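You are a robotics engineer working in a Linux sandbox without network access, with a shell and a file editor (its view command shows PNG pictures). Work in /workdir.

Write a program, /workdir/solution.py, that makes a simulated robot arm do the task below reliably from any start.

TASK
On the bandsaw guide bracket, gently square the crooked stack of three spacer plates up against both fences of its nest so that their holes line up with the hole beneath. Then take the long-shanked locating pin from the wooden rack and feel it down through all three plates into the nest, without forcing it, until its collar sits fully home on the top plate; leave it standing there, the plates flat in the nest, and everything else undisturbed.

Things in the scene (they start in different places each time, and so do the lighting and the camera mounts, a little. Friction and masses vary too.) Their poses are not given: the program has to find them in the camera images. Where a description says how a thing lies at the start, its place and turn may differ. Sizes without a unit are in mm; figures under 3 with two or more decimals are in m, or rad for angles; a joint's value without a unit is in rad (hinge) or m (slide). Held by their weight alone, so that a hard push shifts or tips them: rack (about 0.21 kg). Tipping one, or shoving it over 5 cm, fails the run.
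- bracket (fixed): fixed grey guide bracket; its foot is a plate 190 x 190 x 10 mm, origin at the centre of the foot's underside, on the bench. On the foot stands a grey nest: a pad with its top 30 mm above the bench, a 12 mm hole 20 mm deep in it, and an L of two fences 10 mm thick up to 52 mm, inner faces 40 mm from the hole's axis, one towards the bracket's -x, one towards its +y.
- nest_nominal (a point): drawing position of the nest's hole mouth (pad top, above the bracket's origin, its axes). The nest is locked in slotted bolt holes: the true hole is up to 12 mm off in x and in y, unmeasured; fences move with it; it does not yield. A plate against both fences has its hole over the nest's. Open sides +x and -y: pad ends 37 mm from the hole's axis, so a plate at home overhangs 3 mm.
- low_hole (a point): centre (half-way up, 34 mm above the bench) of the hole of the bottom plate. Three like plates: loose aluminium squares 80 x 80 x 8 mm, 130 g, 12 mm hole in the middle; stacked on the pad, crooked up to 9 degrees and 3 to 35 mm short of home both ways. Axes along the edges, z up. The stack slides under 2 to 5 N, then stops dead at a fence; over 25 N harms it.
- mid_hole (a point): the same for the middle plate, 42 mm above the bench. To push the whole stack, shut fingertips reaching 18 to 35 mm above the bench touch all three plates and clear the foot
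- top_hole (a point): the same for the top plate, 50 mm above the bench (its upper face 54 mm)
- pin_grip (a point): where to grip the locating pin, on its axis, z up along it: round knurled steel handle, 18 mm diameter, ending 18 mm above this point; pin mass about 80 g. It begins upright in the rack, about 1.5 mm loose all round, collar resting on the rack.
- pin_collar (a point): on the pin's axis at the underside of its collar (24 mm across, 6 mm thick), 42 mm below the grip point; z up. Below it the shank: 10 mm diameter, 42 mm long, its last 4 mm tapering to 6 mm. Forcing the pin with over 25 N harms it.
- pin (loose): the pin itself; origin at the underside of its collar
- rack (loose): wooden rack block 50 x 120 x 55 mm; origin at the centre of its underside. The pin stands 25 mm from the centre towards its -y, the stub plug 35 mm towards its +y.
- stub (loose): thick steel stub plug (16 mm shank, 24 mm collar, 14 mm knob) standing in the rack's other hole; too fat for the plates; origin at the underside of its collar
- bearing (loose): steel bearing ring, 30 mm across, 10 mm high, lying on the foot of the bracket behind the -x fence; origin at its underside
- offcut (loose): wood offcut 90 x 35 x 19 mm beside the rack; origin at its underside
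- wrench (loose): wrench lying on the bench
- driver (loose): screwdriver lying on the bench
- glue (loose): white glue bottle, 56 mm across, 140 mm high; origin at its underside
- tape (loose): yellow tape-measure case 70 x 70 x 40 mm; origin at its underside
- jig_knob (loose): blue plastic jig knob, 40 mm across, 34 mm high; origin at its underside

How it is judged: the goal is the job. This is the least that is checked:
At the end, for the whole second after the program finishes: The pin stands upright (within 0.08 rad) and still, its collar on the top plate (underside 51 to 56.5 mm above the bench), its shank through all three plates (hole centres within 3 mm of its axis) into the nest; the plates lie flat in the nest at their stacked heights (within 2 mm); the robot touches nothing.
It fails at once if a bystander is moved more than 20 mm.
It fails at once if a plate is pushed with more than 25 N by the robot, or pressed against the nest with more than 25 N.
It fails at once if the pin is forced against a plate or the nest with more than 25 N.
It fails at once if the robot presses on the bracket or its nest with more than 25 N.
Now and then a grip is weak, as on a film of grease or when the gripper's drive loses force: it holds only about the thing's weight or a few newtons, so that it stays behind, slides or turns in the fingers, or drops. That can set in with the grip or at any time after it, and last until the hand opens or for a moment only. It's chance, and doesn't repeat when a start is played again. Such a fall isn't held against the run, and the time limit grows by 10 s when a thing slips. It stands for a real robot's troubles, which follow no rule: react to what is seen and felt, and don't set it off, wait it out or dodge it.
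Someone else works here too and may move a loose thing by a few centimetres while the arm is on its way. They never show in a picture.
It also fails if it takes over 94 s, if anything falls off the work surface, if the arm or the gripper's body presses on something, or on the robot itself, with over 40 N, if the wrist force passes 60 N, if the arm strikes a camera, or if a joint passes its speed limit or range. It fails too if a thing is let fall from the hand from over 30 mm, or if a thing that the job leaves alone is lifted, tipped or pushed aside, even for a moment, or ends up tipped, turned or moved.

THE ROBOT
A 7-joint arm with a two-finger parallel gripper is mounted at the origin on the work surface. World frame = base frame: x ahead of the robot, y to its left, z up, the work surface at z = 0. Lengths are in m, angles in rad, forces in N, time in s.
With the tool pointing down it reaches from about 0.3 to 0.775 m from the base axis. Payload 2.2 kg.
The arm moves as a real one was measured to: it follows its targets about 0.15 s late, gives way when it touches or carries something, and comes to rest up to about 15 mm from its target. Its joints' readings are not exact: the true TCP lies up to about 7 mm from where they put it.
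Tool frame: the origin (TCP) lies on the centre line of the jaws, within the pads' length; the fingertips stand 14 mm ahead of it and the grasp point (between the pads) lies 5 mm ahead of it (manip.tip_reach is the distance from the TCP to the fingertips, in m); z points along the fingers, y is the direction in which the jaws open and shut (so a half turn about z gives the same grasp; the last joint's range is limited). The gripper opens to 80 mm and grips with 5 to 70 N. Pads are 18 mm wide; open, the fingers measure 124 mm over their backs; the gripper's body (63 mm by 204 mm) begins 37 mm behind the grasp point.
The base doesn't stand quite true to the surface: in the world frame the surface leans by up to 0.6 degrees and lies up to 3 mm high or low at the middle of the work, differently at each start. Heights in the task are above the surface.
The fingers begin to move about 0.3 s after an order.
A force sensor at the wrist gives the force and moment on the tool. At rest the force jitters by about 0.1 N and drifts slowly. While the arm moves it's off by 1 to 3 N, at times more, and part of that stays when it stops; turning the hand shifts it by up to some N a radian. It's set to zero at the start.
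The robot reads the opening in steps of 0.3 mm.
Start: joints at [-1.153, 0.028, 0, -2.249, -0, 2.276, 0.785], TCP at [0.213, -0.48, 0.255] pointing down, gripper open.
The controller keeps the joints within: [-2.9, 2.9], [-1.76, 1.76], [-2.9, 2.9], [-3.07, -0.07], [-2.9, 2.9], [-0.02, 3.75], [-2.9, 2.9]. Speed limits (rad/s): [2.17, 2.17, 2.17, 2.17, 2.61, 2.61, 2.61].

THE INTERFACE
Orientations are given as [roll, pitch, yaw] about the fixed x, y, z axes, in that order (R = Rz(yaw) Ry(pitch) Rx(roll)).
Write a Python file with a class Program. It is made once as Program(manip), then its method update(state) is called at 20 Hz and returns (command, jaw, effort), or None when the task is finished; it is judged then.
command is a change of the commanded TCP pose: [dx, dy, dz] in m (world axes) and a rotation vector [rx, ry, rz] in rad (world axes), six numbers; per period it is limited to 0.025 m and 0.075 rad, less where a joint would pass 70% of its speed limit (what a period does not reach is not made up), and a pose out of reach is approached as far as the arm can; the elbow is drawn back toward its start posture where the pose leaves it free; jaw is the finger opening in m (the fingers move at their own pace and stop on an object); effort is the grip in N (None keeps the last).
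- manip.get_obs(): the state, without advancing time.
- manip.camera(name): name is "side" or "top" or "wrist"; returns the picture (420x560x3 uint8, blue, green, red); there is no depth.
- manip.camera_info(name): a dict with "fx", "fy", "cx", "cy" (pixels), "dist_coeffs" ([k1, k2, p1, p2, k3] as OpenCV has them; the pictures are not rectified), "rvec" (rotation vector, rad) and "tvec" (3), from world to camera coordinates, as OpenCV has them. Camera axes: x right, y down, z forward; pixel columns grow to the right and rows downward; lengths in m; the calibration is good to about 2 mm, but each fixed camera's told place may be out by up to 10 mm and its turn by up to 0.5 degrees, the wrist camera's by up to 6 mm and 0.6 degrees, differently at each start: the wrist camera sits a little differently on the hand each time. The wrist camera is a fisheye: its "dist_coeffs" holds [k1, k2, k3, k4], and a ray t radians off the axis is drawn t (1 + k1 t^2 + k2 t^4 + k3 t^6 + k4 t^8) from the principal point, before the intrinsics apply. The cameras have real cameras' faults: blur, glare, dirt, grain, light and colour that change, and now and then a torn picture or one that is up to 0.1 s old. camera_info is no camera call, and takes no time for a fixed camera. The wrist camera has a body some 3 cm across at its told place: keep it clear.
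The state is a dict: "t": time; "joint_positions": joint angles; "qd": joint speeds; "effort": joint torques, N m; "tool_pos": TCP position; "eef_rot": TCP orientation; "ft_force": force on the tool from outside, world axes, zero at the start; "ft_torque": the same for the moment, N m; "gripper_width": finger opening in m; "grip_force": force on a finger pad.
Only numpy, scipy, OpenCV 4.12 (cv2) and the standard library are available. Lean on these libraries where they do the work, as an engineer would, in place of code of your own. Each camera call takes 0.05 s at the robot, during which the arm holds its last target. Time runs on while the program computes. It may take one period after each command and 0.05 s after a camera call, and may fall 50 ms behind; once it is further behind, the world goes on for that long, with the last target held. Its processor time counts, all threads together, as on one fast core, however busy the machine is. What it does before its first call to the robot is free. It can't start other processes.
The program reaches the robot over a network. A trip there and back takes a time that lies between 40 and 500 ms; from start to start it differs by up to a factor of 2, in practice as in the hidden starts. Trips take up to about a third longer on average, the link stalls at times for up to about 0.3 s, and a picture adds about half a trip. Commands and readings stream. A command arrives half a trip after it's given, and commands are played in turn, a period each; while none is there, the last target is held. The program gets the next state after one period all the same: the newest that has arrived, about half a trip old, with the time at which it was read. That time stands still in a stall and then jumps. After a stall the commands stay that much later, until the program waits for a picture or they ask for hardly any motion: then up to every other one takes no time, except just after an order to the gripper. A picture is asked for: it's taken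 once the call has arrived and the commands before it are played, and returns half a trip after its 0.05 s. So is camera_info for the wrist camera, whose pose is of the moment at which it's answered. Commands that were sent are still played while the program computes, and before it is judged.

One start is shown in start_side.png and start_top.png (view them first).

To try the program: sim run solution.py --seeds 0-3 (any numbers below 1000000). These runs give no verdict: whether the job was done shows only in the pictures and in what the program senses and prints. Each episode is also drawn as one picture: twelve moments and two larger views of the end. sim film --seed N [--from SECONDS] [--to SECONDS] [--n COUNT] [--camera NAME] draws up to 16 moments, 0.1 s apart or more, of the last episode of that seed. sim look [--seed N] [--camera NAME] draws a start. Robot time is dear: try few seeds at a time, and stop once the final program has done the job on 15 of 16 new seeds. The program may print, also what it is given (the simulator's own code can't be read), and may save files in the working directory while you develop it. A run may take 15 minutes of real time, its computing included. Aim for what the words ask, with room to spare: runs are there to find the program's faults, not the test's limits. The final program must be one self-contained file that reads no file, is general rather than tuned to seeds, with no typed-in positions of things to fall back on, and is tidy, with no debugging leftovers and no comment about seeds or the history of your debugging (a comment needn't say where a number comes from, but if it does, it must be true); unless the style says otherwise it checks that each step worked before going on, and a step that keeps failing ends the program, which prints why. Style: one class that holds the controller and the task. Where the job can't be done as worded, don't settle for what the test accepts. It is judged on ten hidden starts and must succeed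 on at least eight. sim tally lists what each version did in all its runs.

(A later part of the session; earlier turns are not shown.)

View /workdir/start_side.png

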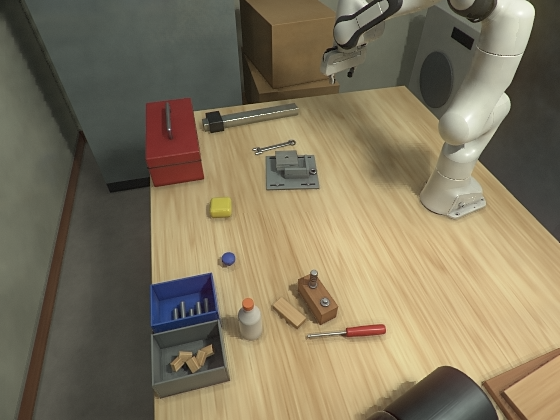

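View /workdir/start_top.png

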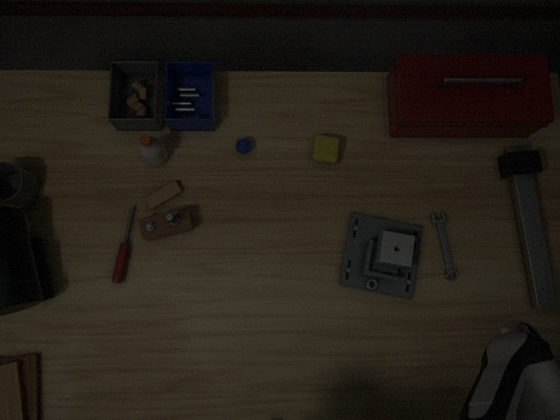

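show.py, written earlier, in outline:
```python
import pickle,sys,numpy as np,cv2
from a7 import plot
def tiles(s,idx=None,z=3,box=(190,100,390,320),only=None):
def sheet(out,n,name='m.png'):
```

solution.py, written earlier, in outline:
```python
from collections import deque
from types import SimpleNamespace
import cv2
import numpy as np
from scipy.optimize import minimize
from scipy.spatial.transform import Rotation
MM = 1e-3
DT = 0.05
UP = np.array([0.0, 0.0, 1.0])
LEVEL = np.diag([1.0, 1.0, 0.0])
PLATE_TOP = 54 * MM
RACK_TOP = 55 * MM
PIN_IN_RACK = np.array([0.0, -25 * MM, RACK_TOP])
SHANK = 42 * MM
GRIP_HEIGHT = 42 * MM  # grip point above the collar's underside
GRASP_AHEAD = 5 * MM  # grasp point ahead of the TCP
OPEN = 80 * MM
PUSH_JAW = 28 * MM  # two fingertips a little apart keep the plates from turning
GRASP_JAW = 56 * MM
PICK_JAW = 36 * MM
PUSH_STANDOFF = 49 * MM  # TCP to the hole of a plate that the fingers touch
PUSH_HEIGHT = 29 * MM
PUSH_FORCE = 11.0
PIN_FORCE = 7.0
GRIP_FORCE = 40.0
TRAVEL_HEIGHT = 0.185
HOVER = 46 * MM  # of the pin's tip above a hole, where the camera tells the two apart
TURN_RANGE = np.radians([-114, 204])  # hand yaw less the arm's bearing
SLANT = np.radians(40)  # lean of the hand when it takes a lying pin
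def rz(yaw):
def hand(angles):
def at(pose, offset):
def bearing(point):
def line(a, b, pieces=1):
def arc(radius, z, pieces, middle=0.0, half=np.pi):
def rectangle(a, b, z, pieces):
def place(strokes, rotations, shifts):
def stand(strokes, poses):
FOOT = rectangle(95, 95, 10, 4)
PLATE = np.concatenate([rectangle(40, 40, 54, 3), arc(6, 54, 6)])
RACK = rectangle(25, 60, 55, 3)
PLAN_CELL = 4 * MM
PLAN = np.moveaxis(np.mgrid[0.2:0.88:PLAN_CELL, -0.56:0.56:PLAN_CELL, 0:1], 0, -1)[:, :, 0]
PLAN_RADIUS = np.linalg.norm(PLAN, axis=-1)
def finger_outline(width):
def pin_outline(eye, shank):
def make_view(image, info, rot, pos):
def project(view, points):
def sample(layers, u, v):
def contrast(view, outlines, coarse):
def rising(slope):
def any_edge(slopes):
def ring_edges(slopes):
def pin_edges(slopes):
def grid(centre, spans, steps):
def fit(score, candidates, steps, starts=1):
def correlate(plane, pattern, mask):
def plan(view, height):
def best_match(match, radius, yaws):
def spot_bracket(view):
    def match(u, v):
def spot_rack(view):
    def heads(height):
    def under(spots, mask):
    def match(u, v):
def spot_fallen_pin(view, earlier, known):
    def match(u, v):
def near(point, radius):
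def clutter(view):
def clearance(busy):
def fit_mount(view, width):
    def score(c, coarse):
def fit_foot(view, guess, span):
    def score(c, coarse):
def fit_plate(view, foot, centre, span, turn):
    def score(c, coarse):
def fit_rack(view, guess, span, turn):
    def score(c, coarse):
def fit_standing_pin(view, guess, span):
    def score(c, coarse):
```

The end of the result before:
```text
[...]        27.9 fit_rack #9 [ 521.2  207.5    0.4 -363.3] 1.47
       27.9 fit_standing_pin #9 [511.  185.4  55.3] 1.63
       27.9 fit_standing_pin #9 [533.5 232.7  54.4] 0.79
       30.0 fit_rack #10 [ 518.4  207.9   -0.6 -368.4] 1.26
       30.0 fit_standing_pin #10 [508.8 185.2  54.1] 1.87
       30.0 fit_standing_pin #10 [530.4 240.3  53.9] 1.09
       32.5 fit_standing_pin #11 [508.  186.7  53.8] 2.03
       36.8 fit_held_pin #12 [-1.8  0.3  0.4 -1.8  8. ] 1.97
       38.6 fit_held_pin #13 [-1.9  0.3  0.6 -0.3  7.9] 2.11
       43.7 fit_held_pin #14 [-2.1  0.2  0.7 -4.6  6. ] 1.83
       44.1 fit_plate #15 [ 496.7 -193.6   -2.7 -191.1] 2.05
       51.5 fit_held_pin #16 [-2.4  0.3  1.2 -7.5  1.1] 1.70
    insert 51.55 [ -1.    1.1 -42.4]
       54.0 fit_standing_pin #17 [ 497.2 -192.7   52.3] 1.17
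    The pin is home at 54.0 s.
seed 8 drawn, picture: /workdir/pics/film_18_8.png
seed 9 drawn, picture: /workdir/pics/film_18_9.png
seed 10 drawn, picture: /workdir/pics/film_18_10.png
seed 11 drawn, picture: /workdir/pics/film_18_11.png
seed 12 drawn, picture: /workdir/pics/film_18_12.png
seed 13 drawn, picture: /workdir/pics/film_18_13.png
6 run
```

```bash
cd /workdir; python3 -c "
from show import *
b=(190,150,370,320)
sheet(tiles(12,[9,10,16],z=4,box=b)+tiles(11,[10,15,17],z=4,box=b),3)
cv2.imwrite('m2.png',np.vstack([trace(11,39,58),trace(9,36,53)]))
"
```

View /workdir/m.png

View /workdir/m2.png

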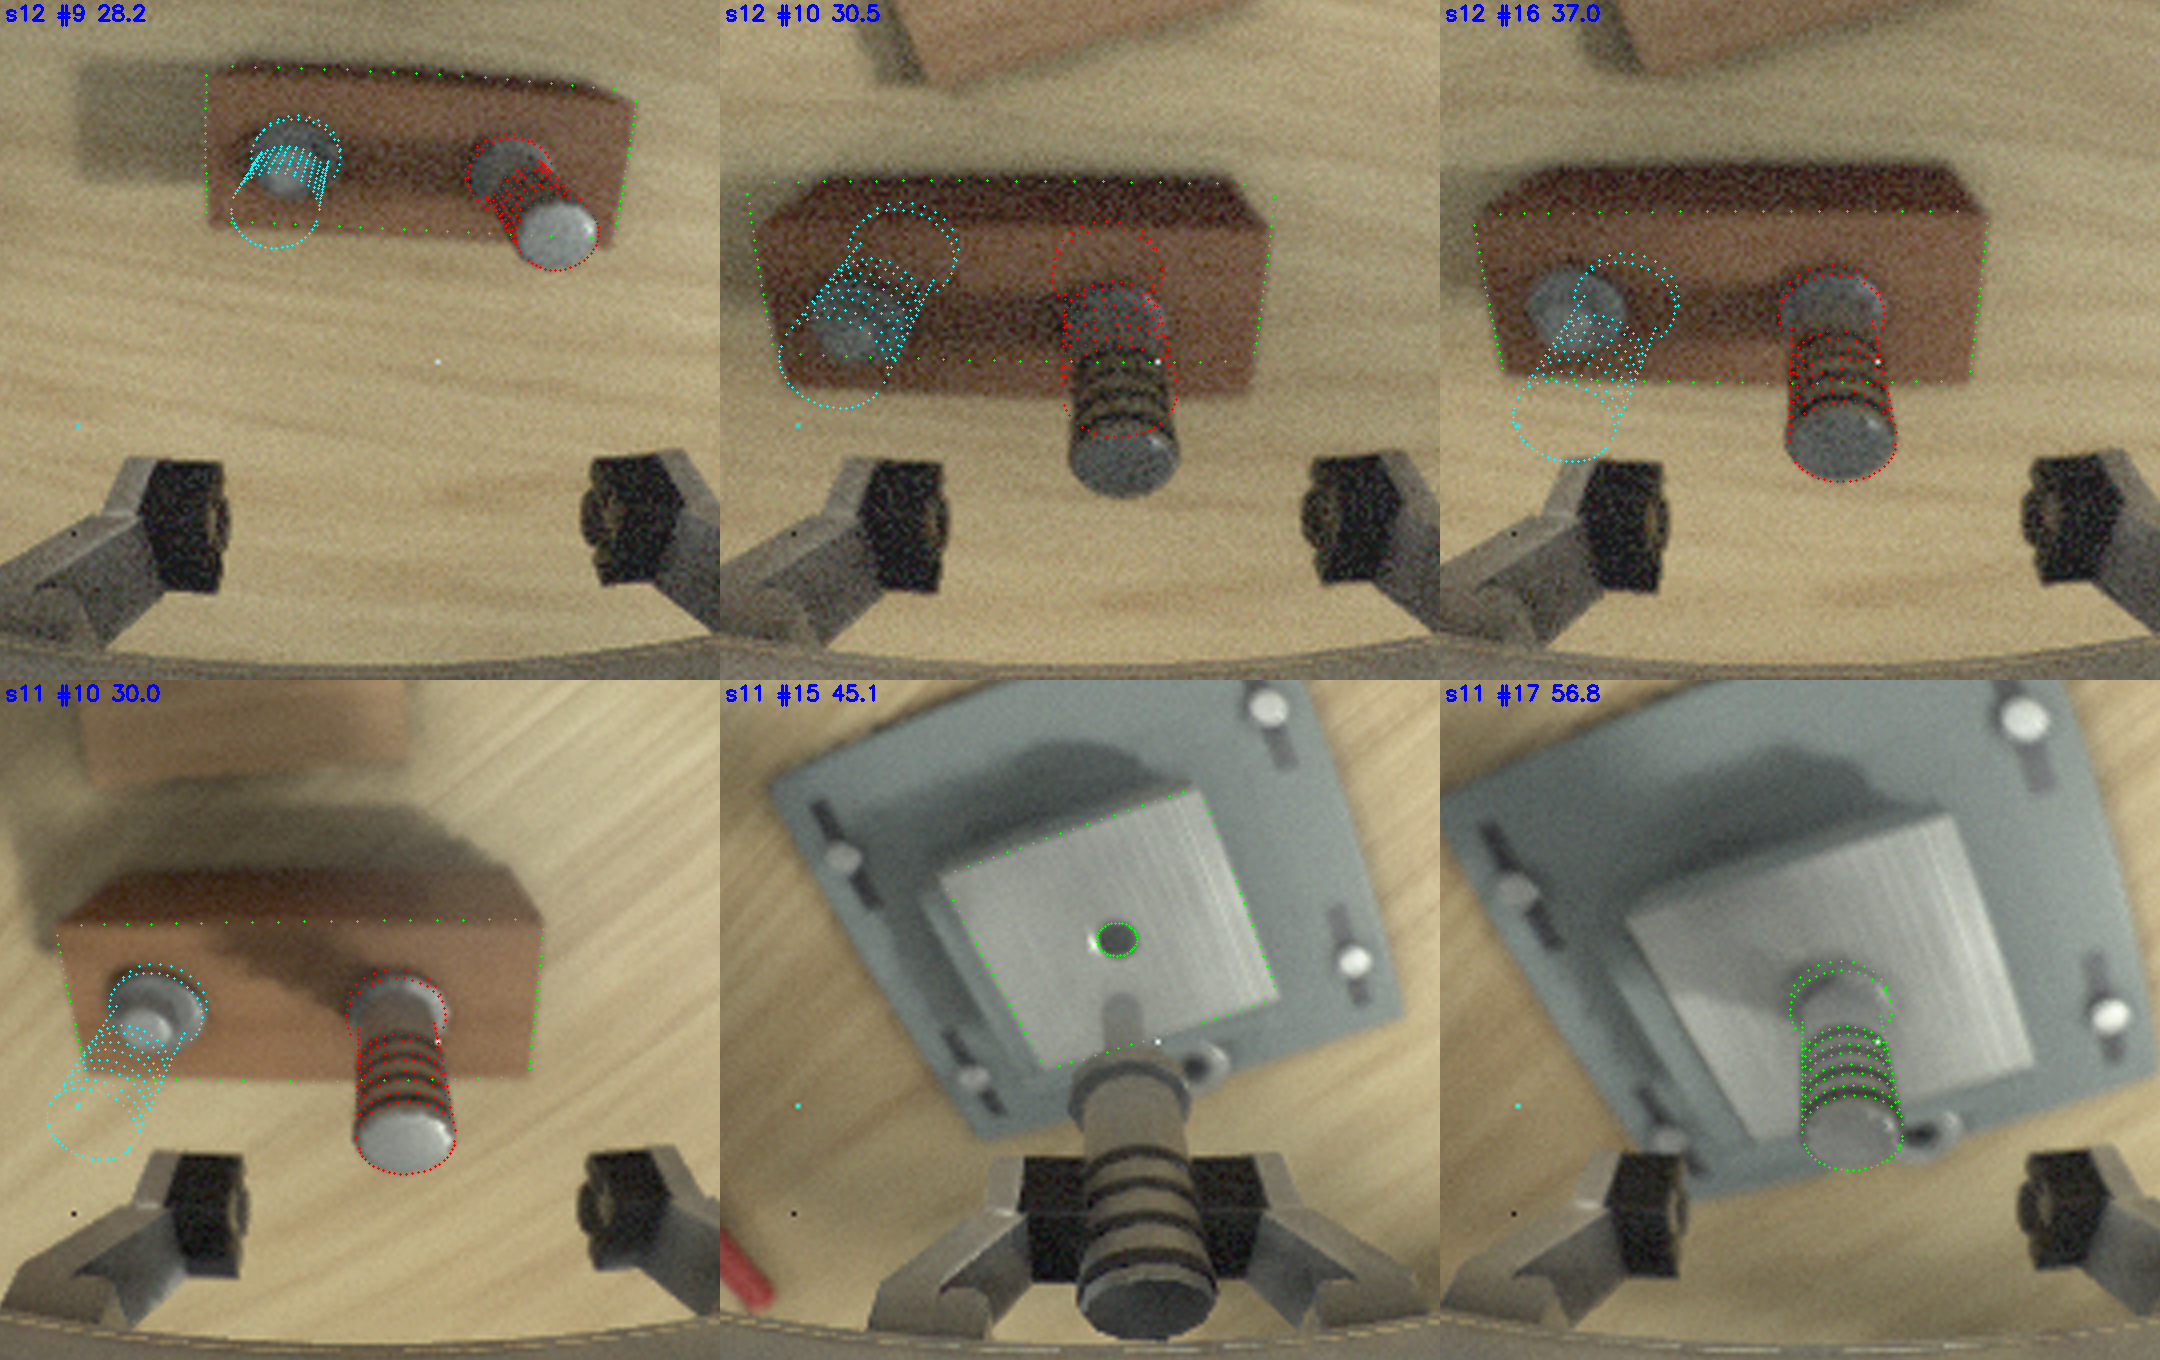

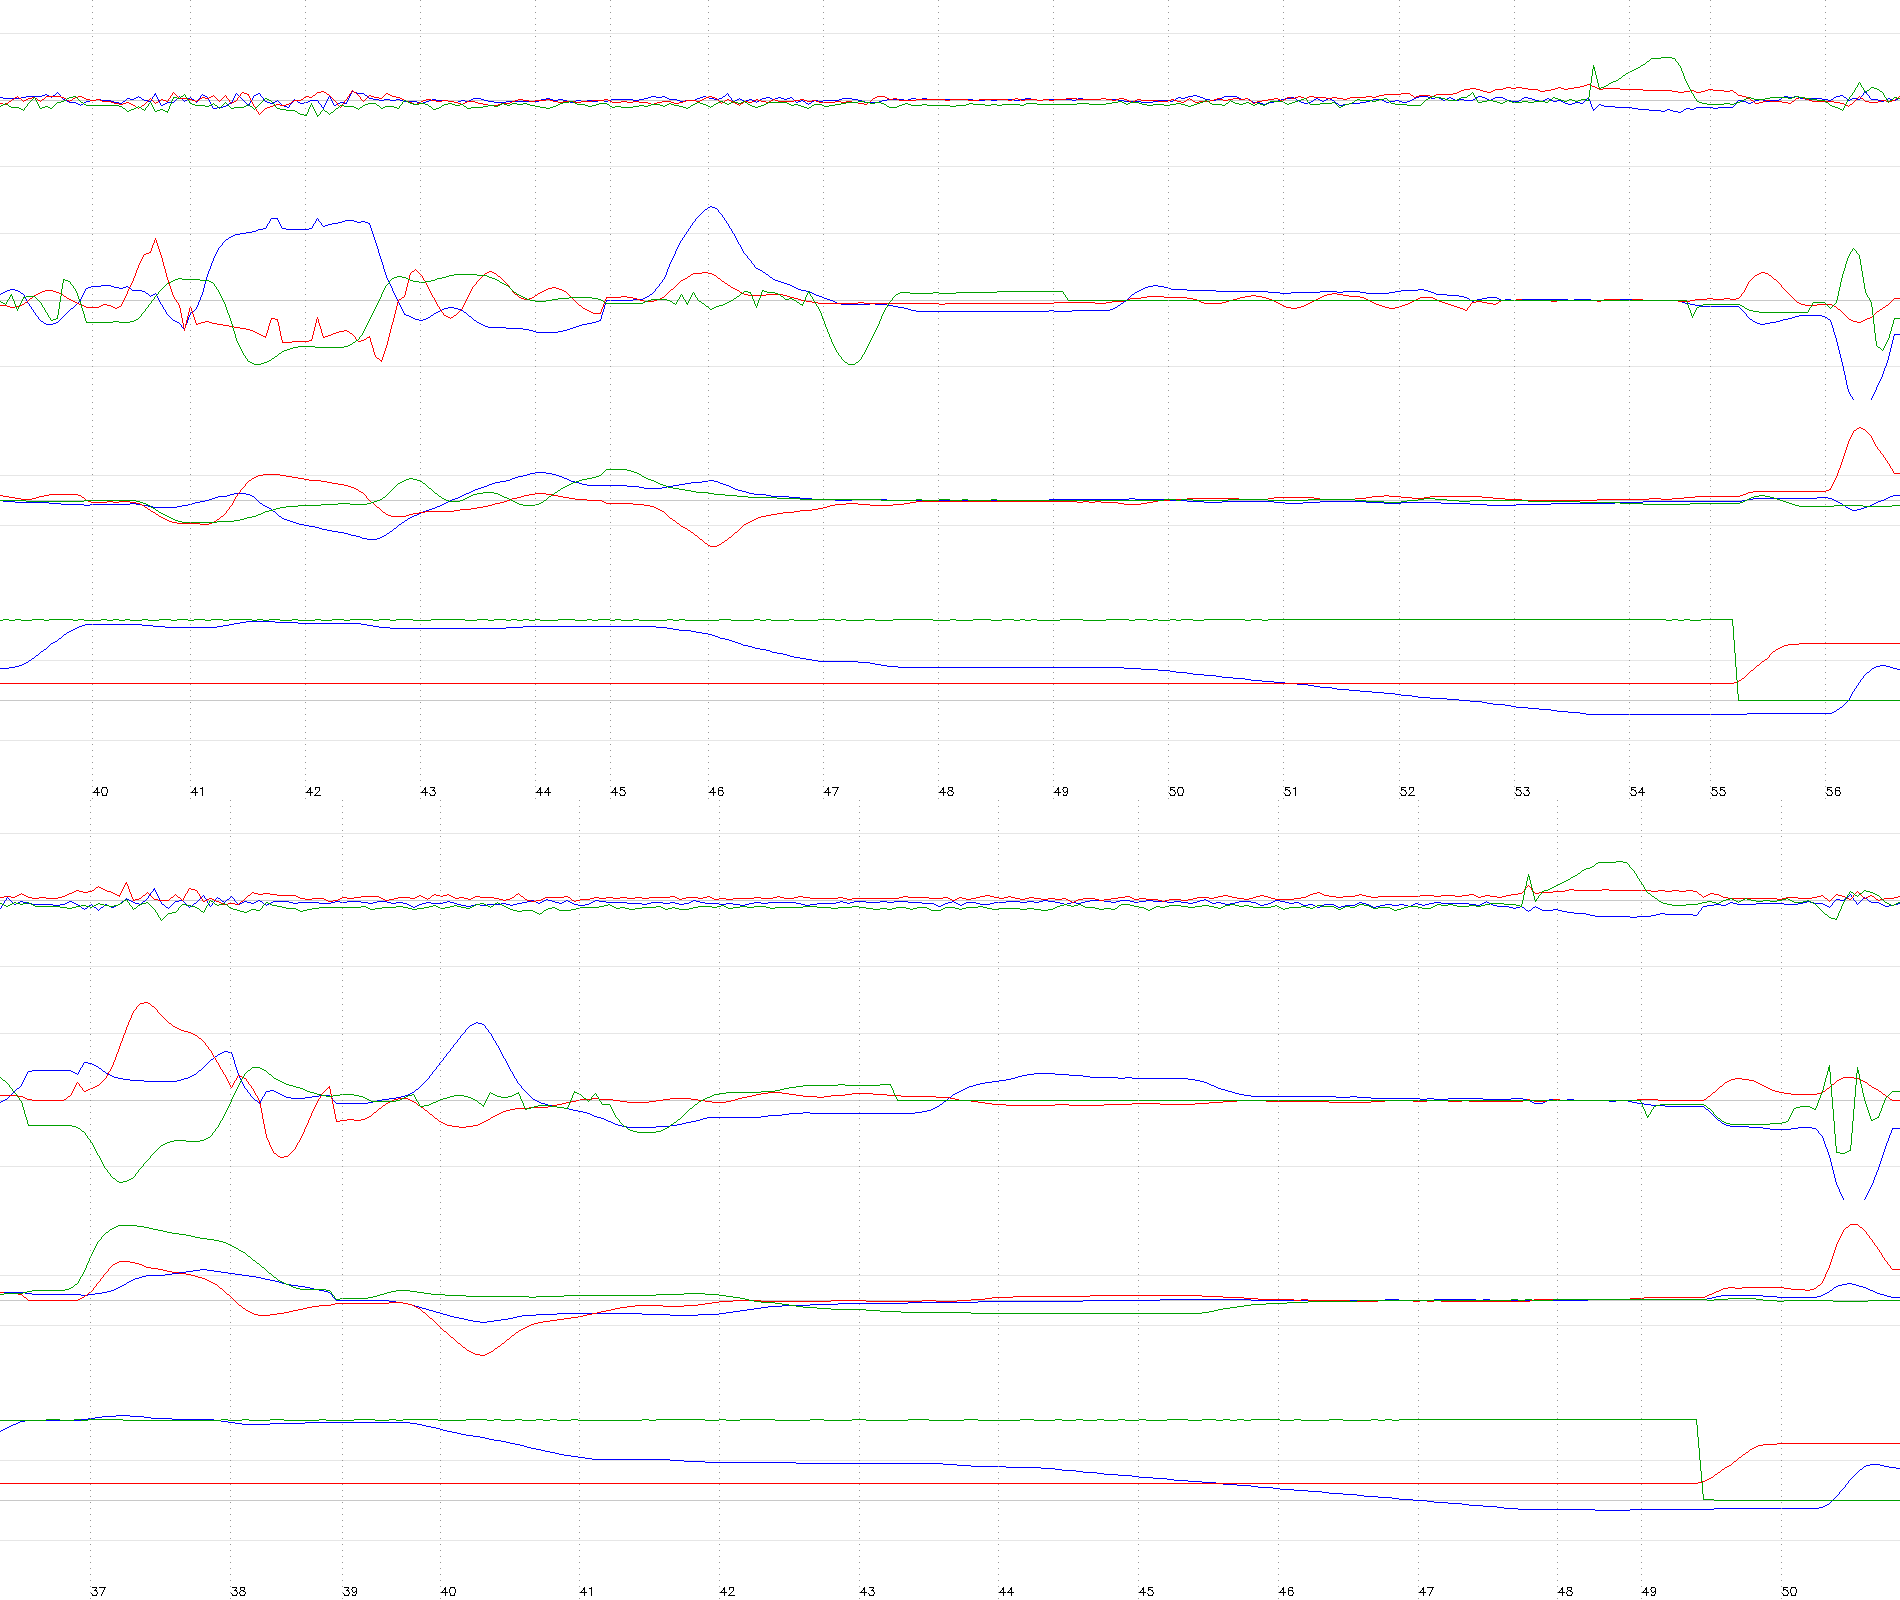

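```bash
cd /workdir; cat > ba.py <<'E'
import pickle,sys,numpy as np
from solution import *
from scipy.optimize import least_squares
np.set_printoptions(precision=1,suppress=True,linewidth=200)
G=[]
for s in map(int,sys.argv[1:]):
    log,pics,fits=pickle.load(open(f'd/s{s}.pkl','rb')); g={}
    first_held=[f[1] for f in fits if f[0]=='fit_held_pin'][0]
    plates=[f for f in fits if f[0]=='fit_plate']
    for f in fits:
        st=pics[f[1]][4]; R=Rotation.from_euler('xyz',st['eef_rot']).as_matrix(); p=None
        if f[0]=='fit_foot': k,p='foot',f[2][0][:3]+.01*UP
        if f[0]=='fit_plate' and [id(x) for x in plates].index(id(f))>=2: k,p='plate',f[2][0][:3]+.054*UP
        if f[0]=='fit_standing_pin' and f[1]<first_held and f[2][1]>1.42: k,p='pin',f[2][0]+.035*UP
        if p is not None: g.setdefault(k,[]).append((p,R,st['tool_pos'],pics[f[1]][3],np.linalg.norm(st['qd'])))
    G+=[(s,k,v) for k,v in g.items() if len(v)>1]
F=np.array([.004,0,.005])
def res(x,G,show=False):
    out=[]
    for s,k,v in G:
        P=[];W=[]
        for p,R,t,c,_ in v:
            P.append(p+R@(np.cross(x[:3],R.T@(p-t)-F)+x[3:6])); d=(p-c)/np.linalg.norm(p-c); W.append(np.eye(3)-.75*np.outer(d,d))
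        m=np.linalg.solve(sum(w@w for w in W),sum(w@w@p for w,p in zip(W,P)))
        out+=[w@(p-m)*1e3 for w,p in zip(W,P)]
        if show: print(s,k,*[q[1].T@(p-m)*1e3 for p,q in zip(P,v)],[round(q[4],2) for q in v])
    return np.concatenate(out)
res(np.zeros(6),G,True); print('rms0 %.2f'%res(np.zeros(6),G).std())
for name,w in (('rot',[1,1,1,1e4,1e4,1e4]),('both',[1,1,1,10,10,1e4])):
    r=least_squares(lambda x:np.r_[res(x,G),x*np.array(w)*10],np.zeros(6)); print(name,r.x*1e3,'%.2f'%res(r.x,G).std())
for s in sorted({g[0] for g in G}):
    H=[g for g in G if g[0]==s]; r=least_squares(lambda x:np.r_[res(np.r_[x,0,0,0],H),x*20],np.zeros(3)); print(s,r.x*1e3,'%.2f'%res(np.r_[r.x,0,0,0],H).std())
E
python3 ba.py 2 3 4 5 8 9 10 11 12 13
```

```text
2 foot [-1.5 -1.3  0.8] [ 1.8 -1.4 -0.3] [-0.1 -0.  -1.3] [np.float64(0.17), np.float64(0.04), np.float64(0.04)]
2 plate [ 0.9 -0.3 -0.6] [ 0.4  0.7 -1.1] [np.float64(0.0), np.float64(0.0)]
2 pin [0.1 1.9 0.4] [-1.6 -0.3  1.6] [-0.8 -1.3  1.3] [np.float64(0.13), np.float64(0.04), np.float64(0.02)]
3 foot [-0.1 -2.4  1.9] [-1.4 -0.4  1.8] [-1.6  0.4  1.6] [np.float64(0.11), np.float64(0.04), np.float64(0.01)]
3 plate [-0.4  0.4  1.1] [-1.2 -0.1  1.8] [np.float64(0.01), np.float64(0.0)]
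3 pin [ 0.5 -0.8 -1.4] [ 0.7  0.  -0.7] [ 0.1 -0.9  0.2] [-0.7  0.6 -0.5] [ 0.9  0.6 -0.8] [ 0.1 -0.1  0. ] [np.float64(0.11), np.float64(0.02), np.float64(0.02), np.float64(0.05), np.float64(0.01), np.float64(0.0)]
4 foot [-3.7 -1.8  1.9] [ 1.3 -2.2  1.4] [ 0.3 -1.1  0.7] [np.float64(0.21), np.float64(0.04), np.float64(0.04)]
4 plate [-0.1 -0.4 -1. ] [ 0.6 -0.3 -0.7] [np.float64(0.02), np.float64(0.0)]
4 pin [0.5 1.4 1.3] [-1.6 -0.1  1.3] [-1.9 -0.9  2.2] [np.float64(0.17), np.float64(0.05), np.float64(0.02)]
5 foot [-1.2 -2.4 -0.5] [ 1.8 -1.2 -1.3] [ 0.8 -0.2 -1.3] [np.float64(0.16), np.float64(0.05), np.float64(0.01)]
5 plate [ 0.6 -0.4 -0.8] [ 0.9  0.4 -1.6] [np.float64(0.01), np.float64(0.0)]
5 pin [ 0.8  0.4 -0.4] [-0.4  0.2  0.4] [-3.3 -0.3  3.3] [np.float64(0.02), np.float64(0.01), np.float64(0.0)]
8 foot [-0.7 -1.5 -0.7] [ 1.6 -0.4 -0.8] [ 0.2 -0.4 -0.8] [np.float64(0.15), np.float64(0.12), np.float64(0.05)]
8 plate [ 0.8  0.2 -0.5] [ 0.1  0.7 -0.6] [np.float64(0.02), np.float64(0.0)]
8 pin [-0.4  1.4  0.6] [ 0.  -0.2  0.1] [-0.9 -1.   1.1] [np.float64(0.15), np.float64(0.08), np.float64(0.03)]
9 foot [ 2.4 -0.9 -1.3] [-1.  -1.6 -1.2] [ 0.6 -0.7 -2.1] [np.float64(0.15), np.float64(0.14), np.float64(0.05)]
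9 plate [ 1.1 -0.4 -1. ] [ 0.5  0.9 -1.1] [np.float64(0.02), np.float64(0.0)]
9 pin [-0.1  1.1 -0.2] [-0.1 -0.3  0.3] [-0.8 -0.7  1.1] [np.float64(0.1), np.float64(0.01), np.float64(0.01)]
10 foot [-2.4 -1.2  1.6] [ 1.1 -1.6  0.5] [-0.1 -0.5  1. ] [np.float64(0.22), np.float64(0.11), np.float64(0.02)]
10 plate [ 0.5 -0.5 -1.3] [ 0.6  0.3 -0.8] [np.float64(0.0), np.float64(0.0)]
10 pin [0.1 0.5 0. ] [-0.2 -0.   0.1] [-0.8 -0.4  0.9] [np.float64(0.15), np.float64(0.05), np.float64(0.03)]
11 foot [-1.4 -0.5  0.8] [ 0.1 -1.6  0.1] [0.3 0.5 0.8] [np.float64(0.16), np.float64(0.12), np.float64(0.06)]
11 plate [ 0.8  0.  -1. ] [ 0.4  0.5 -0.8] [np.float64(0.03), np.float64(0.0)]
11 pin [ 0.8  1.  -1.6] [-1.8 -0.1  2.4] [-2.3 -0.8  2.4] [np.float64(0.13), np.float64(0.06), np.float64(0.01)]
12 foot [-2.1 -0.8  0.4] [ 0.9 -1.1  0. ] [-0.3 -0.9  1.4] [np.float64(0.2), np.float64(0.14), np.float64(0.02)]
12 plate [0.3 0.2 0.1] [-0.6  0.2  0.9] [np.float64(0.0), np.float64(0.0)]
12 pin [ 1.5 -0.1 -0.2] [-1.   0.6  1.5] [-0.8  0.8  0.8] [-1.3  0.   1.5] [-1.7 -0.8  1.5] [np.float64(0.11), np.float64(0.05), np.float64(0.05), np.float64(0.01), np.float64(0.0)]
13 foot [-0.2 -2.4 -1.6] [ 1.9  0.3 -1.4] [ 0.8 -0.7 -0.6] [np.float64(0.14), np.float64(0.12), np.float64(0.02)]
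13 plate [ 1.2 -0.  -0.9] [ 0.5  0.9 -1.2] [np.float64(0.01), np.float64(0.0)]
13 pin [ 0.9 -0.1  0.2] [-1.2  0.8  1.4] [-2.4 -0.4  1.7] [np.float64(0.12), np.float64(0.04), np.float64(0.01)]
rms0 0.76
rot [ 2.7  1.3 38.4 -0.   0.  -0. ] 0.62
both [12.5  9.4 32.1 -1.2  1.8 -0. ] 0.58
2 [ 6.9  0.8 40. ] 0.67
3 [-3.7 12.3 16.6] 0.43
4 [-7.1  6.2 32.1] 0.75
5 [-4.2 -5.6 29. ] 0.52
8 [ 2.6 -1.9 22.1] 0.57
9 [ 1.7 -5.3 29.8] 0.59
10 [-3.1  5.6 29.5] 0.39
11 [ 3.9  1.5 21.3] 0.61
12 [ 2.4  6.2 35.4] 0.42
13 [  4.7 -10.5  39.7] 0.41
```

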